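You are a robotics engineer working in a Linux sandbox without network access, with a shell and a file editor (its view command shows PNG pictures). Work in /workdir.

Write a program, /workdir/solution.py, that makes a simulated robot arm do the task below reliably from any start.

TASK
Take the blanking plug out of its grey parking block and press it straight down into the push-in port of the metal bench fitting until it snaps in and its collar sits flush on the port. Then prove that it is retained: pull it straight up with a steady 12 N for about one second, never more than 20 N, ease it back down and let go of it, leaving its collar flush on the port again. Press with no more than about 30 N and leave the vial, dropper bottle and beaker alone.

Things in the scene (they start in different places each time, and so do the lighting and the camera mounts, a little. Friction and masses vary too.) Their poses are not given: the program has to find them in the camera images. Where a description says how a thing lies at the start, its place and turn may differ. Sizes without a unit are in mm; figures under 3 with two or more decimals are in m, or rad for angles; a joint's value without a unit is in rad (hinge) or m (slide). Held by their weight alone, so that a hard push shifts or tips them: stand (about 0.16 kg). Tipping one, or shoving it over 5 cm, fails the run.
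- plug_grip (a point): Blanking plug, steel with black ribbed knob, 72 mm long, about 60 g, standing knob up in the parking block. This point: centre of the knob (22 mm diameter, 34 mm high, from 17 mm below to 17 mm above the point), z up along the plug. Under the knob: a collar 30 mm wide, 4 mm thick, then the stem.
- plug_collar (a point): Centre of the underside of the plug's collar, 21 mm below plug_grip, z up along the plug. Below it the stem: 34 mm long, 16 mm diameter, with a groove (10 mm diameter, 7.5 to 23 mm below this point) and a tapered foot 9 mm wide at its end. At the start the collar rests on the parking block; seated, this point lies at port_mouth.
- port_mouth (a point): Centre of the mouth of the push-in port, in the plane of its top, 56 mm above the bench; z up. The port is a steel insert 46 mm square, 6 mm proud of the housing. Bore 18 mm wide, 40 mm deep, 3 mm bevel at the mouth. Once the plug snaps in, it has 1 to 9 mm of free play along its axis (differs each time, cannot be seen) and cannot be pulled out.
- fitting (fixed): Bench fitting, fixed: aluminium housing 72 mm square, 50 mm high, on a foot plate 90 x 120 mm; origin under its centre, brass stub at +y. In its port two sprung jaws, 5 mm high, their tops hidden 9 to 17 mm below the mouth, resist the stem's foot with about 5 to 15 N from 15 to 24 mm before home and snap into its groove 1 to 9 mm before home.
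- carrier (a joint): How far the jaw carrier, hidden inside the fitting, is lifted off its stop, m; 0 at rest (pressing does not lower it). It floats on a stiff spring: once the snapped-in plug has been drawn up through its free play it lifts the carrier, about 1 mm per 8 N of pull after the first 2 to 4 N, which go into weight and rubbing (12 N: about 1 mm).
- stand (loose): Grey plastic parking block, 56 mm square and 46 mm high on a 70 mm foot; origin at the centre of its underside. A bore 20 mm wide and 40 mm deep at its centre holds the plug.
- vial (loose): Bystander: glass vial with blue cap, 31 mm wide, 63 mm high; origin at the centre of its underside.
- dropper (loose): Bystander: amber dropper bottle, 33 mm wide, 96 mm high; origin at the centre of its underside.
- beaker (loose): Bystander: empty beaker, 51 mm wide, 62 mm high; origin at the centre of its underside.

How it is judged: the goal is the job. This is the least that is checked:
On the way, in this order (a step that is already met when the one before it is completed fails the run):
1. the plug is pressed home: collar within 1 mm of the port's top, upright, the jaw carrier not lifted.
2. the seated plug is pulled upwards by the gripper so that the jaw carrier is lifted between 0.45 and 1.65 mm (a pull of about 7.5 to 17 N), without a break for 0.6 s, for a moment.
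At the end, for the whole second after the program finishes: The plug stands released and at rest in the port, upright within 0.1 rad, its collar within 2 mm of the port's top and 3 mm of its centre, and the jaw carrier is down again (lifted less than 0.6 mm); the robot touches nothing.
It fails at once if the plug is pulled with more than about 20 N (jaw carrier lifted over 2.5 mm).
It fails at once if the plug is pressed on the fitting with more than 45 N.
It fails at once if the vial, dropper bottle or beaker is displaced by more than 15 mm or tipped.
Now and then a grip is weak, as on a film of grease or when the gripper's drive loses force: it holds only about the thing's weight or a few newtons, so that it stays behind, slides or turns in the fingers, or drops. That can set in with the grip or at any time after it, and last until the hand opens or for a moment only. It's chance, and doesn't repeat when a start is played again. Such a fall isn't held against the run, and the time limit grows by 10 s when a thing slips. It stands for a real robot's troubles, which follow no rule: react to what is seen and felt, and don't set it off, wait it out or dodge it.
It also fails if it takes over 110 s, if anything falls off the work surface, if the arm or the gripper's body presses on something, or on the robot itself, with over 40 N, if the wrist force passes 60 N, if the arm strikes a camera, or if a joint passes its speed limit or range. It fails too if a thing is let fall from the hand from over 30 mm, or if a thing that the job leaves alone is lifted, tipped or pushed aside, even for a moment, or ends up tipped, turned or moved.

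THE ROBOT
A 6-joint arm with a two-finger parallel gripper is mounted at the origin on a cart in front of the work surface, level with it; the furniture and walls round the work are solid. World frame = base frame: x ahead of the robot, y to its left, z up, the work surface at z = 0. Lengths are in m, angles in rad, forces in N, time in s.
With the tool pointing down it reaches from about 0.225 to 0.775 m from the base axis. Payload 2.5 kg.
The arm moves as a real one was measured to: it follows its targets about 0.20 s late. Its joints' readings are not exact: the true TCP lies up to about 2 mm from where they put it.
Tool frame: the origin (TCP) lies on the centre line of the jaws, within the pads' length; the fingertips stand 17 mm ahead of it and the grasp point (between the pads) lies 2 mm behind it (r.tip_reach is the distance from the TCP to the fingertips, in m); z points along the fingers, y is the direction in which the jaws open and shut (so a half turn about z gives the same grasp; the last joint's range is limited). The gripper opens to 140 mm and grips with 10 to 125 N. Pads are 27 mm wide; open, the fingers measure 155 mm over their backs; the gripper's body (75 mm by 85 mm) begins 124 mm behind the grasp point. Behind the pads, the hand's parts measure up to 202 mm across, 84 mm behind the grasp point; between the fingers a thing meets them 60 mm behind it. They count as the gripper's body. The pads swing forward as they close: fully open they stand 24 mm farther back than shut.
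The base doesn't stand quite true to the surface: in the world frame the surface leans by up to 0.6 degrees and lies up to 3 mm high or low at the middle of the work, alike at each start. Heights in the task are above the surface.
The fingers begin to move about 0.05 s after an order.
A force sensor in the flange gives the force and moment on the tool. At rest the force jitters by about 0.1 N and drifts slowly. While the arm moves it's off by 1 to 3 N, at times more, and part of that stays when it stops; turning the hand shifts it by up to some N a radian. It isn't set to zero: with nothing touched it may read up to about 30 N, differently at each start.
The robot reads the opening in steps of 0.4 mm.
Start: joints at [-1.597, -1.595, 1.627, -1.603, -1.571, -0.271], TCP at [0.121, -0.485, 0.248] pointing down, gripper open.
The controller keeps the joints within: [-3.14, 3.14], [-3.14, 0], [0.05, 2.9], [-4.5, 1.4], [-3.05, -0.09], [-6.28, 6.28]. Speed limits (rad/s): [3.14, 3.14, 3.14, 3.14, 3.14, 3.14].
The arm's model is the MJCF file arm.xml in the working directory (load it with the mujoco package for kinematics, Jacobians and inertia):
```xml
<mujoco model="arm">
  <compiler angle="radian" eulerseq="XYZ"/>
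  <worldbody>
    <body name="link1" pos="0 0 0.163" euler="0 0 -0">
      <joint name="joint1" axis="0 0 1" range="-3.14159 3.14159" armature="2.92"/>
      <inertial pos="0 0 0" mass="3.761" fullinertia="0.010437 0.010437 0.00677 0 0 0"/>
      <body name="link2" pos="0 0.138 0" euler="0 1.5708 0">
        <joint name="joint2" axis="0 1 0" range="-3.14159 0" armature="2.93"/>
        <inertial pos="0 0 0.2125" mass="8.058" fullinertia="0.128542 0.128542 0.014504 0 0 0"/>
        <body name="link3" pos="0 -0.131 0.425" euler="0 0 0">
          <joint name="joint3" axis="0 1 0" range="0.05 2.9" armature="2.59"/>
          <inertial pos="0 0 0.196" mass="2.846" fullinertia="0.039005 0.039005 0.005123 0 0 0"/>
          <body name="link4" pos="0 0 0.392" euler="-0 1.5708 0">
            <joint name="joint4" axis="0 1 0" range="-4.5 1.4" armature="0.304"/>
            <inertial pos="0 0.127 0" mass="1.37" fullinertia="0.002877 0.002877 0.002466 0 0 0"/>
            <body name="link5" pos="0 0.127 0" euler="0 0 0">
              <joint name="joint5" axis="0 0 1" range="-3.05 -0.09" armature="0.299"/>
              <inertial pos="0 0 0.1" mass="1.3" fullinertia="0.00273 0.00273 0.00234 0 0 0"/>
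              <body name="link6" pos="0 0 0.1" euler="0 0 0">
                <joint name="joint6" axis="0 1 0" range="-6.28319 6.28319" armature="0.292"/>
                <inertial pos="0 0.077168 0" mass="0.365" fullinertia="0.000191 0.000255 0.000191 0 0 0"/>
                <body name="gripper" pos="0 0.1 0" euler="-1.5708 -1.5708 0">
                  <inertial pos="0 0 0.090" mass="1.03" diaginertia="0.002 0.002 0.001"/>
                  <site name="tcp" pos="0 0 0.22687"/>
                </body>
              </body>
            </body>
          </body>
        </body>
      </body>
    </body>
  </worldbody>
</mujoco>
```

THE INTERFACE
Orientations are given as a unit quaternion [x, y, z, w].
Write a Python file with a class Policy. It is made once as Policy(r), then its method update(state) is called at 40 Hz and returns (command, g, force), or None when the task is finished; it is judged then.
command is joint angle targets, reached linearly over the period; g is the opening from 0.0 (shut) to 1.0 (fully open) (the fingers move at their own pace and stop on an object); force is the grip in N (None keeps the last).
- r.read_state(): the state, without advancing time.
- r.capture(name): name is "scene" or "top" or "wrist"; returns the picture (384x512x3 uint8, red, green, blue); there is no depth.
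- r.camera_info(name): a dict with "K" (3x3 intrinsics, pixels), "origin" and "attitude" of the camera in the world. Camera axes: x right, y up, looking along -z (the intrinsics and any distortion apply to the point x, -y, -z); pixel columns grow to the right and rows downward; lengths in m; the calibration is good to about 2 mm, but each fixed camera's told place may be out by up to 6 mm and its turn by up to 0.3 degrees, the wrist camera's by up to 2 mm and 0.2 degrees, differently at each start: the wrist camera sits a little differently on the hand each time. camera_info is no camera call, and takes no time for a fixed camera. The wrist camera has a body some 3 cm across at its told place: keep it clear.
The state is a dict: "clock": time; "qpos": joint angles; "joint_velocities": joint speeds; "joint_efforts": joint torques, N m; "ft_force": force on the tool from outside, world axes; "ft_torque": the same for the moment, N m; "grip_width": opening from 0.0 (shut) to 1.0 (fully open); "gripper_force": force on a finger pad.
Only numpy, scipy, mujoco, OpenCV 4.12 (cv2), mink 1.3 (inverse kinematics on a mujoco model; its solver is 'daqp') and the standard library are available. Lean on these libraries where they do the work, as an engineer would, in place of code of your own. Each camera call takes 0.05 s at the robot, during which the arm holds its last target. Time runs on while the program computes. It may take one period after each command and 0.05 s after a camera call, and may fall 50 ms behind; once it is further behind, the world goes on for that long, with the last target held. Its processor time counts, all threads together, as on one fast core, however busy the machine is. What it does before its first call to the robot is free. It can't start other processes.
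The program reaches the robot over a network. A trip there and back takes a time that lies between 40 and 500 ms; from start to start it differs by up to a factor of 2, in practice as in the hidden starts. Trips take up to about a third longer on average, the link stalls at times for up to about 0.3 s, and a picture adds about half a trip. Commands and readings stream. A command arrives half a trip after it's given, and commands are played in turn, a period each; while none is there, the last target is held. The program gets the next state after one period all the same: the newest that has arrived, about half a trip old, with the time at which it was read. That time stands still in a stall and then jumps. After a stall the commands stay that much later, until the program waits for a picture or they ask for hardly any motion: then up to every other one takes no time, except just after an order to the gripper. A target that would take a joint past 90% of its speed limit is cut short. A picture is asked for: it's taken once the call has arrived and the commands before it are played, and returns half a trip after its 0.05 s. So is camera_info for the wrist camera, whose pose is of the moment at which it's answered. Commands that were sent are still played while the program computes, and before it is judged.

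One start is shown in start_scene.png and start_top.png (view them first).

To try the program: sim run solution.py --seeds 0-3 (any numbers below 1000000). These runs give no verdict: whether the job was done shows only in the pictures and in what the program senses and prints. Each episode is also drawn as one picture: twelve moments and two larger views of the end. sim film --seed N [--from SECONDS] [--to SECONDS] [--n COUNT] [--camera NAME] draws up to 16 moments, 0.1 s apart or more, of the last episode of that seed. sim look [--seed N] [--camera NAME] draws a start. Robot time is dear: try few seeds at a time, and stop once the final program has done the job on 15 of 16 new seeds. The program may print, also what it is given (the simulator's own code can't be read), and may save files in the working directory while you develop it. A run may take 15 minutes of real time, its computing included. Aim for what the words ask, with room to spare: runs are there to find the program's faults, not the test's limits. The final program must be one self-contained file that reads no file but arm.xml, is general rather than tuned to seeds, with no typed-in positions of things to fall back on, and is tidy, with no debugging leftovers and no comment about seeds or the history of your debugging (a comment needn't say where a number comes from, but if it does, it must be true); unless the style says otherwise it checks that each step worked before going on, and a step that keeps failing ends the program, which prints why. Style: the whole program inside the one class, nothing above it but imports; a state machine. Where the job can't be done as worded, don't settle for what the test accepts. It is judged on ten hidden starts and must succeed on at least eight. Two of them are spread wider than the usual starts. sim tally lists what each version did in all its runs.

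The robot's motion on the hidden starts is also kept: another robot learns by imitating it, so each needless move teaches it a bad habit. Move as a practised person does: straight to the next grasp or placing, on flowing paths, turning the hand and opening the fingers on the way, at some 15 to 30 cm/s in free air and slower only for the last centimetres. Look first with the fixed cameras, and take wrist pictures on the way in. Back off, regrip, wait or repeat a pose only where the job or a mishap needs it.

```bash
cd /workdir; ls -la; cat arm.xml | head -5; sim --help; nproc
```

View /workdir/start_scene.png

View /workdir/start_top.png

```text
total 572
drwxr-xr-x  3 agent agent   4096 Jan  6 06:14 .
drwxr-xr-x 23 root  root    4096 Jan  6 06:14 ..
-rw-r--r--  1 agent agent   1910 Jan  1  1970 arm.xml
drwxr-xr-x  2 agent agent   4096 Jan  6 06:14 pics
-rw-r--r--  1 agent agent 232975 Jan  1  1970 start_scene.png
-rw-r--r--  1 agent agent 331830 Jan  1  1970 start_top.png
<mujoco model="arm">
  <compiler angle="radian" eulerseq="XYZ"/>
  <worldbody>
    <body name="link1" pos="0 0 0.163" euler="0 0 -0">
      <joint name="joint1" axis="0 0 1" range="-3.14159 3.14159" armature="2.92"/>
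usage: sim [-h] {run,look,film,tally} ...

positional arguments:
  {run,look,film,tally}

options:
  -h, --help            show this help message and exit
4
```

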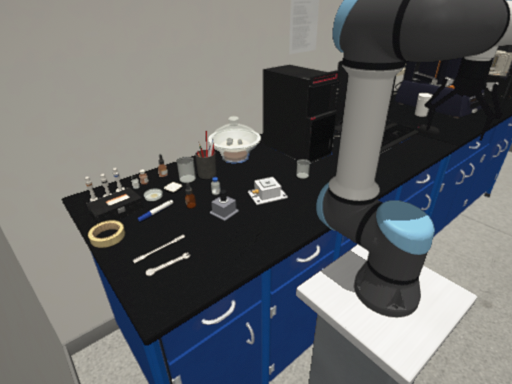

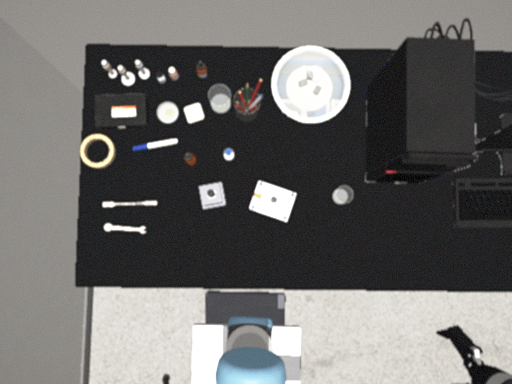

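```bash
cd /workdir; sim run --help; sim look --help; sim film --help; sim tally; ls pics; for s in 1 2 3 4 5 6; do sim look --seed $s --camera top; done; sim look --seed 1 --camera wrist; ls pics
```

```text
usage: sim run [-h] [--seeds SEEDS] [--film] program

positional arguments:
  program

options:
  -h, --help     show this help message and exit
  --seeds SEEDS
  --film
usage: sim look [-h] [--seed SEED] [--camera CAMERA]

options:
  -h, --help       show this help message and exit
  --seed SEED
  --camera CAMERA
usage: sim film [-h] [--seed SEED] [--from START] [--to STOP] [--n N]
                [--camera CAMERA]

options:
  -h, --help       show this help message and exit
  --seed SEED
  --from START
  --to STOP
  --n N
  --camera CAMERA
no runs yet
picture: /workdir/pics/look_1.png
picture: /workdir/pics/look_2.png
picture: /workdir/pics/look_3.png
picture: /workdir/pics/look_4.png
picture: /workdir/pics/look_5.png
picture: /workdir/pics/look_6.png
picture: /workdir/pics/look_7.png
look_1.png
look_2.png
look_3.png
look_4.png
look_5.png
look_6.png
look_7.png
```

```bash
cd /workdir; python -c "
import cv2,numpy as np
ims=[cv2.imread(f'pics/look_{i}.png') for i in range(1,8)]
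print([i.shape for i in ims])
cv2.imwrite('m.png',np.vstack([np.hstack(ims[:3]),np.hstack(ims[3:6])]))"
```

View /workdir/m.png

View /workdir/pics/look_7.png

```text
[(384, 512, 3), (384, 512, 3), (384, 512, 3), (384, 512, 3), (384, 512, 3), (384, 512, 3), (384, 512, 3)]
```

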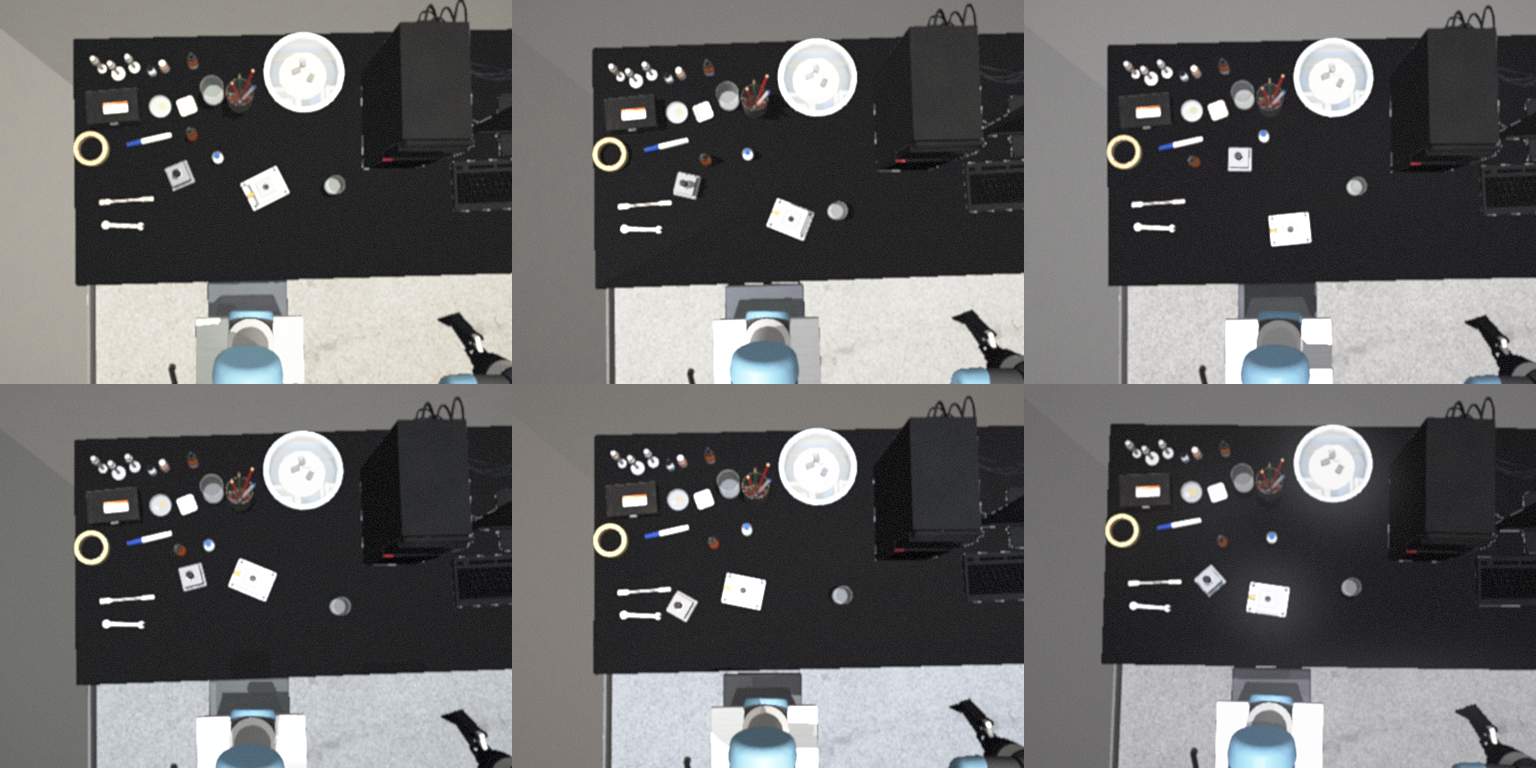

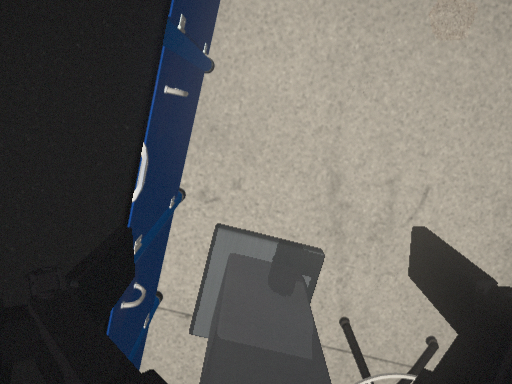

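```bash
cd /workdir; mkdir -p dev; cat > dev/p0.py <<'E'
import numpy as np, mujoco, time
class Policy:
    def __init__(s,r):
        s.r=r; s.n=0
        m=mujoco.MjModel.from_xml_path('arm.xml'); d=mujoco.MjData(m)
        st=r.read_state(); print(st, r.tip_reach, [a for a in dir(r) if a[0]!='_'])
        d.qpos[:]=st['qpos']; mujoco.mj_kinematics(m,d)
        p=d.site_xpos[0]; R=d.site_xmat[0].reshape(3,3); print(p,R)
        from scipy.spatial.transform import Rotation as Ro
        for c in ['top','scene','wrist']:
            i=r.camera_info(c); print(c,i, r.read_state()['clock'])
        print(R.T@(i['origin']-p), R.T@Ro.from_quat(i['attitude']).as_matrix())
        r.capture('top'); print(r.read_state()['clock'])
        r.capture('wrist'); print(r.read_state()['clock'])
        s.q=st['qpos']
    def update(s,st):
        s.n+=1
        print(st['clock'],st['ft_force'],st['grip_width'])
        if s.n>12: return None
        return s.q,1.0,None
E
time sim run dev/p0.py --seeds 1
```

```text
seed 1: ran (3.79 s)
  peaks (forces smoothed over 0.04 s; joint_speed as a share of its limit): {'wrist_N': 0.02, 'joint_speed': 0.0}
  printed:
    {'clock': 0.0, 'qpos': array([-1.597296, -1.594488,  1.6272  , -1.603512, -1.5708  , -0.271296]), 'joint_velocities': array([-3.58221186e-04,  6.98027015e-05, -1.42782012e-04,  1.33918594e-04,
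            1.46279346e-03,  4.28974755e-04]), 'joint_efforts': array([ -0.13306962, -22.34593565, -23.68432442,  -2.70026459,
             0.03372754,   0.0511756 ]), 'ft_force': array([ 0.78491677, -6.10798676, -2.62755065]), 'ft_torque': array([ 0.01768956, -0.00205269,  0.01833196]), 'gripper_force': 0.0, 'grip_width': 0.99905} 0.017 ['PlanningError', 'camera_info', 'capture', 'read_state', 'tip_reach']
    [ 0.12118695 -0.48510416  0.24818814] [[ 2.42362292e-01 -9.70185817e-01 -7.13827961e-06]
     [-9.70185817e-01 -2.42362292e-01  2.87899639e-06]
     [-4.52321127e-06  6.22769747e-06 -1.00000000e+00]]
    top {'K': array([[460.17806256,   0.        , 247.548348  ],
           [  0.        , 460.17806256, 199.93680863],
           [  0.        ,   0.        ,   1.        ]]), 'origin': array([0.42529339, 0.00554804, 1.37395376]), 'attitude': array([-0.01760413,  0.0179603 ,  0.71367676, -0.70002358])} 0.0
    scene {'K': array([[323.11377793,   0.        , 253.83658453],
           [  0.        , 323.11377793, 187.14473762],
           [  0.        ,   0.        ,   1.        ]]), 'origin': array([-0.22581308,  0.59343866,  0.62006744]), 'attitude': array([-0.22446518,  0.44205002,  0.7798633 , -0.38212615])} 0.0
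    wrist {'K': array([[415.90623126,   0.        , 258.5964103 ],
           [  0.        , 415.90623126, 194.72278689],
           [  0.        ,   0.        ,   1.        ]]), 'origin': array([ 0.14669296, -0.55548515,  0.45429979]), 'attitude': array([ 0.01346279, -0.111568  ,  0.98626373, -0.12105863])} 0.2417
    [ 0.0744634  -0.00768659 -0.20611203] [[-5.84138345e-04  9.74743674e-01  2.23325835e-01]
     [ 9.99999722e-01  4.65974805e-04  5.81805454e-04]
     [ 4.63046973e-04  2.23326113e-01 -9.74743675e-01]]
    0.9167
    1.675
    1.675 [ 0.51572713 -6.09867005 -2.86936269] 0.99905
    1.7583 [ 0.52887944 -6.2219955  -2.61011183] 0.99905
    1.7833 [ 0.82603199 -6.11946225 -2.74337005] 0.99905
    1.8083 [ 0.84192487 -5.93063502 -2.60142787] 0.99905
    1.8333 [ 0.68724409 -6.32487383 -2.82652501] 0.99905
    1.8583 [ 0.8149453  -6.07696035 -2.62242597] 0.99905
    1.8833 [ 0.5117095  -6.0461235  -2.51261304] 0.99905
    1.9 [ 1.20842481 -6.11234081 -2.65581607] 0.99905
    1.9083 [ 1.01339526 -6.12550658 -2.40163854] 0.99905
    1.9333 [ 0.84212595 -6.3547385  -2.94204428] 0.99905
    1.9583 [ 0.83233474 -6.58755578 -2.46983962] 0.99905
    1.9833 [ 0.79204421 -6.0950368  -2.55312258] 0.99905
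    2.0333 [ 0.99511209 -6.09064612 -2.49090815] 0.99905
seed 1 drawn, picture: /workdir/pics/film_1_1.png
1 run

real	0m30.607s
user	0m0.064s
sys	0m0.029s
```

```bash
cd /workdir; time (for s in $(seq 7 30); do sim look --seed $s --camera top; done) >/dev/null; python -c "
import cv2,numpy as np
ims=[cv2.imread(f'pics/look_{i}.png')[100:290,110:400] for i in range(8,32)]
ims=[cv2.resize(i,None,fx=1.35,fy=1.35,interpolation=cv2.INTER_CUBIC) for i in ims]
cv2.imwrite('m.png',np.vstack([np.hstack(ims[i:i+4]) for i in range(0,24,4)]))"
```

View /workdir/m.png

```text

real	3m4.153s
user	0m1.710s
sys	0m0.574s
```

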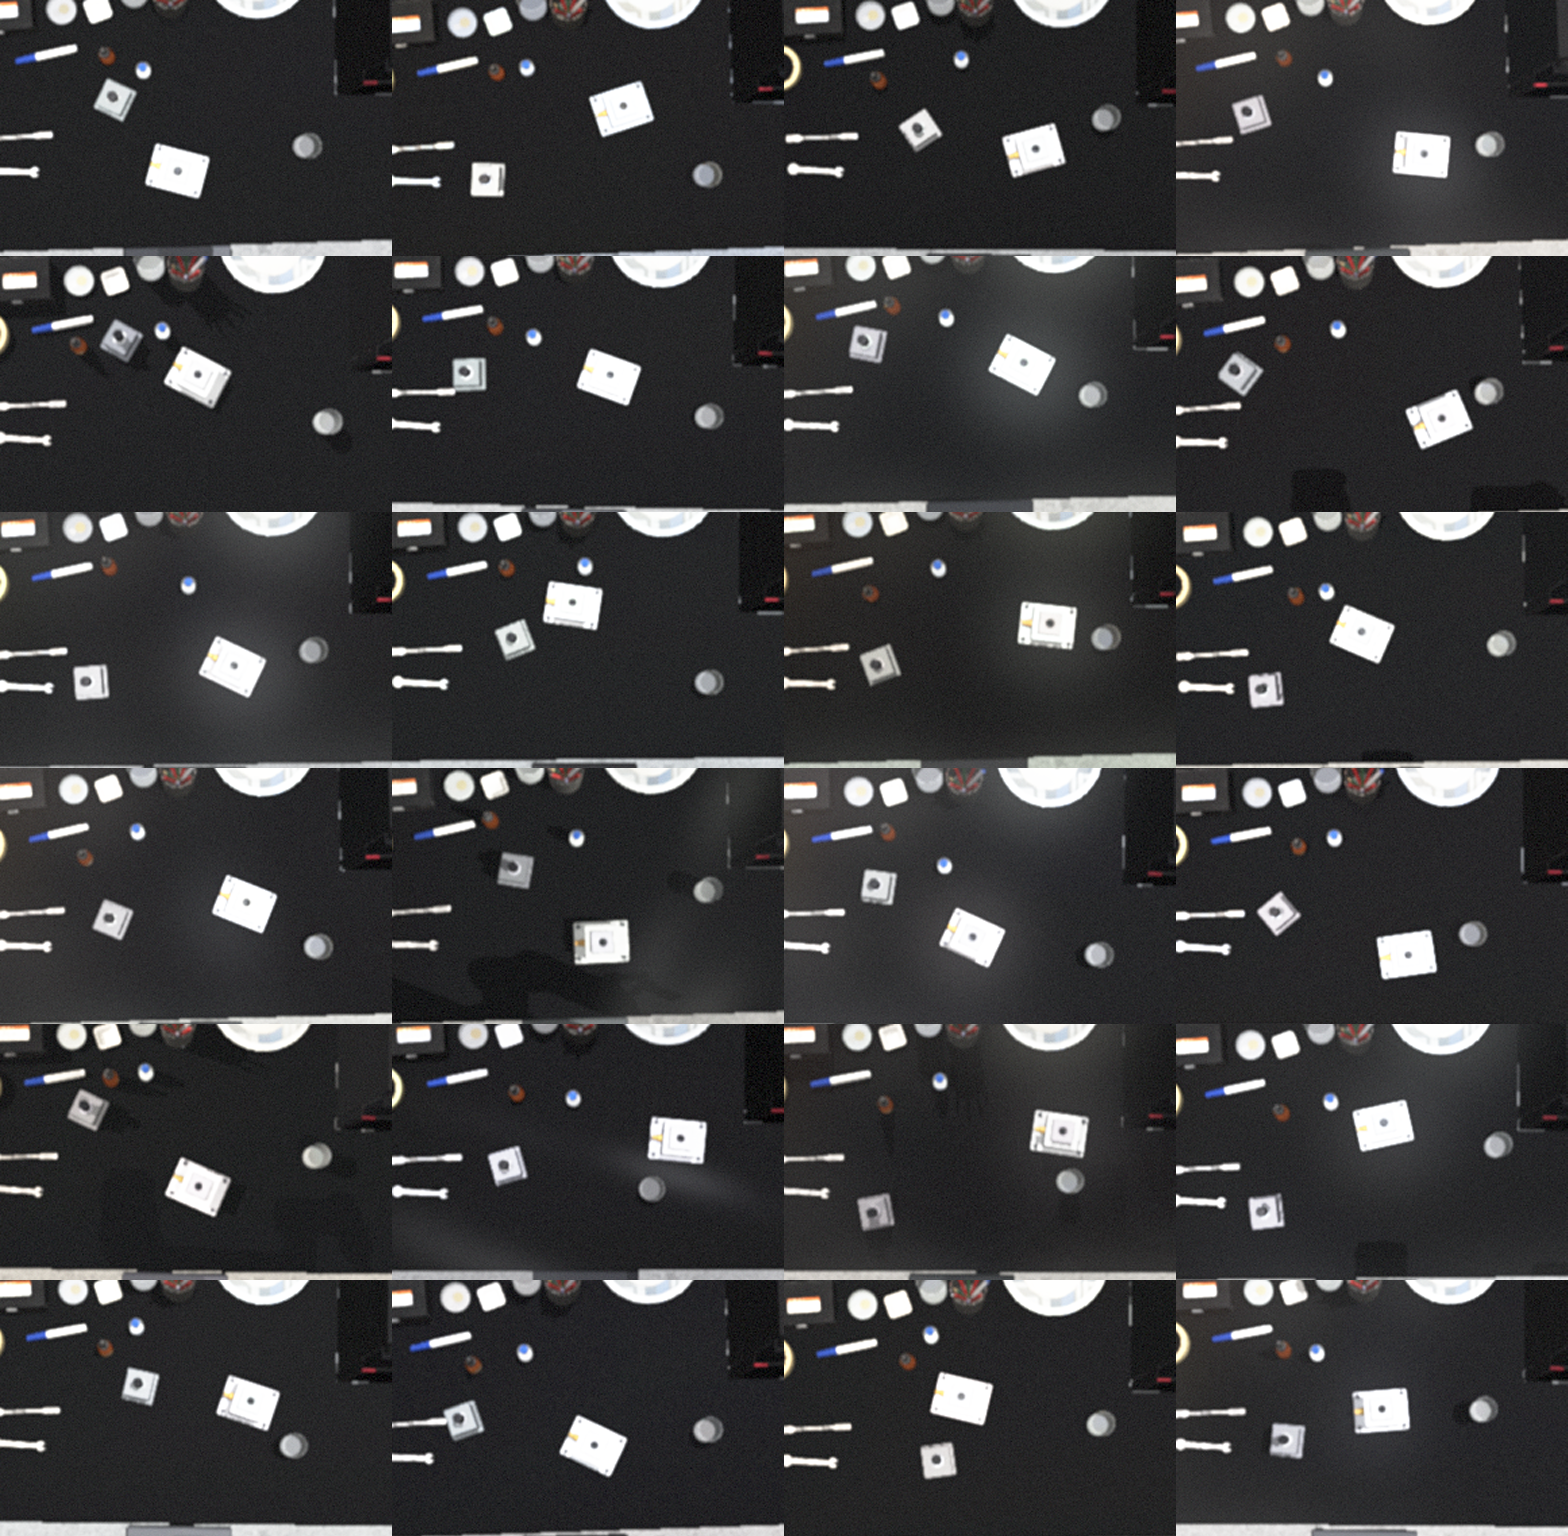

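```bash
cd /workdir; cat > dev/top.py <<'E'
import cv2,numpy as np,time
from scipy.spatial.transform import Rotation as Ro
K=np.array([[460.178,0,247.55],[0,460.178,199.94],[0,0,1]]);o=np.array([0.42529339,0.00554804,1.37395376]);R=Ro.from_quat([-0.01760413,0.0179603,0.71367676,-0.70002358]).as_matrix()@np.diag([1,-1,-1])
def proj(P):
    c=(P-o)@R@K.T; return c[...,:2]/c[...,2:]
CELL=0.003
def plan(img,z):
    g=np.stack(np.meshgrid(np.arange(0.18,0.82,CELL),np.arange(-0.5,0.5,CELL),[z],indexing='ij'),-1)[:,:,0]
    return g,cv2.remap(img,proj(g).astype(np.float32),None,cv2.INTER_LINEAR)
def find(img,size,hole,z,turns):
    g,v=plan(img,z); v=np.sqrt(cv2.cvtColor(v,cv2.COLOR_RGB2GRAY).astype(np.float32))
    n=int((np.hypot(*size)/2+0.008)/CELL); a,b=np.mgrid[-n:n+1,-n:n+1]*CELL
    res=[]
    for t in turns:
        u,w=a*np.cos(t)+b*np.sin(t),-a*np.sin(t)+b*np.cos(t)
        d=np.minimum(np.minimum(size[0]/2-abs(u),size[1]/2-abs(w)),np.hypot(a,b)-hole)
        T=np.clip(0.5+d/(2*CELL),0,1).astype(np.float32)
        res.append(cv2.matchTemplate(v,T,cv2.TM_CCOEFF_NORMED))
    res=np.array(res); k,i,j=np.unravel_index(res.argmax(),res.shape)
    m=res.max(0); m[max(0,i-15):i+15,max(0,j-15):j+15]=0
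    return g[i+n,j+n],turns[k],res.max(),m.max()
for i in list(range(1,7))+list(range(8,32)):
    img=cv2.imread(f'pics/look_{i}.png')[...,::-1].copy(); t=time.time()
    a=find(img,(.072,.072),.011,.04,np.arange(0,np.pi/2,np.pi/24)); b=find(img,(.09,.12),.007,.02,np.arange(0,np.pi,np.pi/24))
    print(i,a[0].round(3),np.round(a[1:],2),b[0].round(3),np.round(b[1:],2),round(time.time()-t,3))
E
python dev/top.py
```

```text
1 [0.57  0.202 0.04 ] [0.39 0.93 0.6 ] [ 0.528 -0.047  0.02 ] [0.39 0.97 0.61] 0.139
2 [0.54  0.217 0.04 ] [1.31 0.87 0.65] [ 0.435 -0.083  0.02 ] [2.75 0.98 0.57] 0.118
3 [0.615 0.097 0.04 ] [0.   0.94 0.67] [ 0.408 -0.047  0.02 ] [0.13 0.98 0.59] 0.108
4 [0.519 0.166 0.04 ] [0.26 0.94 0.67] [ 0.507 -0.008  0.02 ] [2.75 0.97 0.63] 0.121
5 [0.435 0.232 0.04 ] [1.05 0.86 0.64] [0.474 0.052 0.02 ] [2.88 0.98 0.6 ] 0.108
6 [0.507 0.184 0.04 ] [0.65 0.92 0.61] [0.45  0.016 0.02 ] [3.01 0.99 0.6 ] 0.107
8 [0.573 0.157 0.04 ] [1.05 0.92 0.61] [0.417 0.025 0.02 ] [2.88 0.97 0.59] 0.11
9 [0.402 0.202 0.04 ] [0.   0.94 0.66] [ 0.549 -0.092  0.02 ] [0.26 0.97 0.62] 0.119
10 [0.507 0.112 0.04 ] [0.52 0.94 0.64] [ 0.459 -0.134  0.02 ] [0.26 0.99 0.61] 0.122
11 [0.543 0.241 0.04 ] [0.26 0.87 0.66] [ 0.45  -0.125  0.02 ] [3.01 0.98 0.57] 0.105
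12 [0.606 0.142 0.04 ] [1.05 0.91 0.67] [ 0.525 -0.02   0.02 ] [2.62 0.97 0.58] 0.117
13 [0.534 0.238 0.04 ] [0.   0.84 0.65] [ 0.525 -0.065  0.02 ] [2.75 0.98 0.63] 0.108
14 [0.6   0.223 0.04 ] [1.31 0.91 0.62] [ 0.549 -0.11   0.02 ] [2.62 0.97 0.59] 0.115
15 [0.537 0.268 0.04 ] [0.92 0.9  0.68] [ 0.429 -0.161  0.02 ] [0.39 0.97 0.61] 0.117
16 [0.423 0.211 0.04 ] [0.13 0.92 0.65] [ 0.45  -0.095  0.02 ] [2.62 0.97 0.61] 0.108
17 [0.513 0.142 0.04 ] [0.39 0.93 0.64] [0.585 0.013 0.02 ] [3.01 0.95 0.6 ] 0.117
18 [0.459 0.199 0.04 ] [0.39 0.93 0.63] [ 0.54  -0.164  0.02 ] [3.01 0.97 0.6 ] 0.117
19 [0.405 0.214 0.04 ] [0.13 0.92 0.65] [0.522 0.004 0.02 ] [2.75 0.98 0.59] 0.107
20 [0.462 0.163 0.04 ] [1.18 0.94 0.64] [ 0.489 -0.122  0.02 ] [2.75 0.98 0.62] 0.116
21 [0.567 0.139 0.04 ] [1.44 0.9  0.67] [ 0.408 -0.044  0.02 ] [0.   0.96 0.61] 0.118
22 [0.534 0.202 0.04 ] [1.44 0.91 0.63] [0.42  0.001 0.02 ] [2.62 0.98 0.58] 0.106
23 [0.474 0.184 0.04 ] [0.65 0.93 0.65] [ 0.381 -0.089  0.02 ] [0.13 0.98 0.59] 0.117
24 [0.603 0.214 0.04 ] [1.18 0.9  0.63] [ 0.432 -0.02   0.02 ] [2.75 0.98 0.54] 0.119
25 [0.483 0.157 0.04 ] [0.26 0.94 0.62] [ 0.531 -0.212  0.02 ] [3.01 0.96 0.62] 0.11
26 [0.384 0.211 0.04 ] [0.13 0.92 0.65] [ 0.546 -0.191  0.02 ] [3.01 0.97 0.6 ] 0.119
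27 [0.384 0.211 0.04 ] [0.13 0.92 0.65] [ 0.567 -0.044  0.02 ] [0.26 0.97 0.61] 0.119
28 [0.558 0.103 0.04 ] [1.31 0.94 0.61] [ 0.519 -0.131  0.02 ] [2.75 0.97 0.6 ] 0.106
29 [0.486 0.253 0.04 ] [0.39 0.85 0.68] [ 0.426 -0.029  0.02 ] [2.62 0.96 0.63] 0.118
30 [0.396 0.076 0.04 ] [0.13 0.95 0.67] [0.531 0.022 0.02 ] [2.88 0.98 0.62] 0.117
31 [0.441 0.166 0.04 ] [1.44 0.91 0.62] [ 0.504 -0.038  0.02 ] [0.   0.97 0.59] 0.107
```

```bash
cd /workdir; mkdir -p data; cat > dev/p1.py <<'E'
import numpy as np, mujoco, mink, cv2, pickle, time
from scipy.spatial.transform import Rotation as Ro
class Policy:
    def __init__(s,r):
        s.r=r
        s.m=mujoco.MjModel.from_xml_path('arm.xml'); s.d=mujoco.MjData(s.m)
        s.cfg=mink.Configuration(s.m); s.task=mink.FrameTask('tcp','site',1.0,1.0)
        s.g=s.run(); s.log=[]; s.shots=[]; s.grip=1.0
    def fk(s,q):
        s.d.qpos[:]=q; mujoco.mj_kinematics(s.m,s.d); return s.d.site_xpos[0].copy(), s.d.site_xmat[0].reshape(3,3).copy()
    def ik(s,p,R):
        s.task.set_target(mink.SE3.from_rotation_and_translation(mink.SO3.from_matrix(R),p))
        for _ in range(2): s.cfg.integrate_inplace(mink.solve_ik(s.cfg,[s.task],1.0,'daqp',1e-8,limits=[]),1.0)
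        return s.cfg.q.copy()
    def update(s,st):
        s.st=st
        try: next(s.g)
        except StopIteration:
            pickle.dump((s.shots,s.log),open('data/a_%d.pkl'%(time.time()),'wb')); return None
        s.log.append((dict(st),s.p.copy()))
        return s.ik(s.p,s.R),s.grip,None
    def move(s,p,R,v=0.2):
        p0,R0=s.p,s.R; w=Ro.from_matrix(R@R0.T).as_rotvec(); n=int(40*max(0.6,np.linalg.norm(p-p0)/v))
        for i in range(1,n+1):
            u=i/n; u=u**3*(10-15*u+6*u*u); s.p=p0+(p-p0)*u; s.R=Ro.from_rotvec(w*u).as_matrix()@R0; yield
        for i in range(14): yield
    def shot(s,n):
        im=s.r.capture('wrist'); st=s.r.read_state(); s.shots.append((n,im,st,s.r.camera_info('wrist'),s.p.copy(),s.R.copy()))
    def find(s,img,ci,size,hole,z,turns):
        CELL=0.003
        g=np.stack(np.meshgrid(np.arange(0.18,0.82,CELL),np.arange(-0.5,0.5,CELL),[z],indexing='ij'),-1)[:,:,0]
        c=(g-ci['origin'])@(Ro.from_quat(ci['attitude']).as_matrix()*[1,-1,-1])@ci['K'].T
        v=cv2.remap(img,(c[...,:2]/c[...,2:]).astype(np.float32),None,cv2.INTER_LINEAR); v=np.sqrt(cv2.cvtColor(v,cv2.COLOR_RGB2GRAY).astype(np.float32))
        n=int((np.hypot(*size)/2+0.008)/CELL); a,b=np.mgrid[-n:n+1,-n:n+1]*CELL
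        res=[]
        for t in turns:
            u,w=a*np.cos(t)+b*np.sin(t),-a*np.sin(t)+b*np.cos(t)
            d=np.minimum(np.minimum(size[0]/2-abs(u),size[1]/2-abs(w)),np.hypot(a,b)-hole)
            res.append(cv2.matchTemplate(v,np.clip(0.5+d/(2*CELL),0,1).astype(np.float32),cv2.TM_CCOEFF_NORMED))
        res=np.array(res); k,i,j=np.unravel_index(res.argmax(),res.shape)
        return g[i+n,j+n],turns[k]
    def run(s):
        q=s.st['qpos']; s.cfg.update(q); s.p,s.R=s.fk(q)
        img=s.r.capture('top'); ci=s.r.camera_info('top'); 
        a=s.find(img,ci,(.072,.072),.011,.04,np.arange(0,np.pi/2,np.pi/24)); b=s.find(img,ci,(.09,.12),.007,.02,np.arange(0,np.pi,np.pi/24))
        s.shots.append(('top',img,s.r.read_state(),ci,a,b)); s.shot('start'); print(a,b)
        R=np.diag([1.,-1,-1]); s.grip=0.4
        yield from s.move(np.r_[a[0][:2],0.16],R); s.shot('s1')
        yield from s.move(np.r_[a[0][:2],0.12],R); s.shot('s2')
        yield from s.move(np.r_[b[0][:2],0.17],R); s.shot('f1')
        yield from s.move(np.r_[b[0][:2],0.125],R); s.shot('f2')
E
time sim run dev/p1.py --seeds 1,13,20; ls data
```

```text
seed 1: ran (16.21 s)
  peaks (forces smoothed over 0.04 s; joint_speed as a share of its limit): {'wrist_N': 1.26, 'joint_speed': 0.33}
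  printed:
    (array([0.57 , 0.202, 0.04 ]), np.float64(0.39269908169872414)) (array([ 0.528, -0.047,  0.02 ]), np.float64(0.39269908169872414))
seed 13: ran (15.18 s)
  peaks (forces smoothed over 0.04 s; joint_speed as a share of its limit): {'wrist_N': 0.89, 'joint_speed': 0.32}
  printed:
    (array([0.609, 0.238, 0.04 ]), np.float64(1.308996938995747)) (array([ 0.561, -0.098,  0.02 ]), np.float64(2.617993877991494))
seed 20: ran (13.96 s)
  peaks (forces smoothed over 0.04 s; joint_speed as a share of its limit): {'wrist_N': 1.13, 'joint_speed': 0.31}
  printed:
    (array([0.585, 0.124, 0.04 ]), np.float64(1.4398966328953218)) (array([ 0.423, -0.065,  0.02 ]), np.float64(0.0))
seed 1 drawn, picture: /workdir/pics/film_4_1.png
seed 13 drawn, picture: /workdir/pics/film_4_13.png
seed 20 drawn, picture: /workdir/pics/film_4_20.png
3 run
a_1799216581.pkl
a_1799216587.pkl
a_1799216588.pkl

real	1m7.004s
user	0m0.068s
sys	0m0.030s
```

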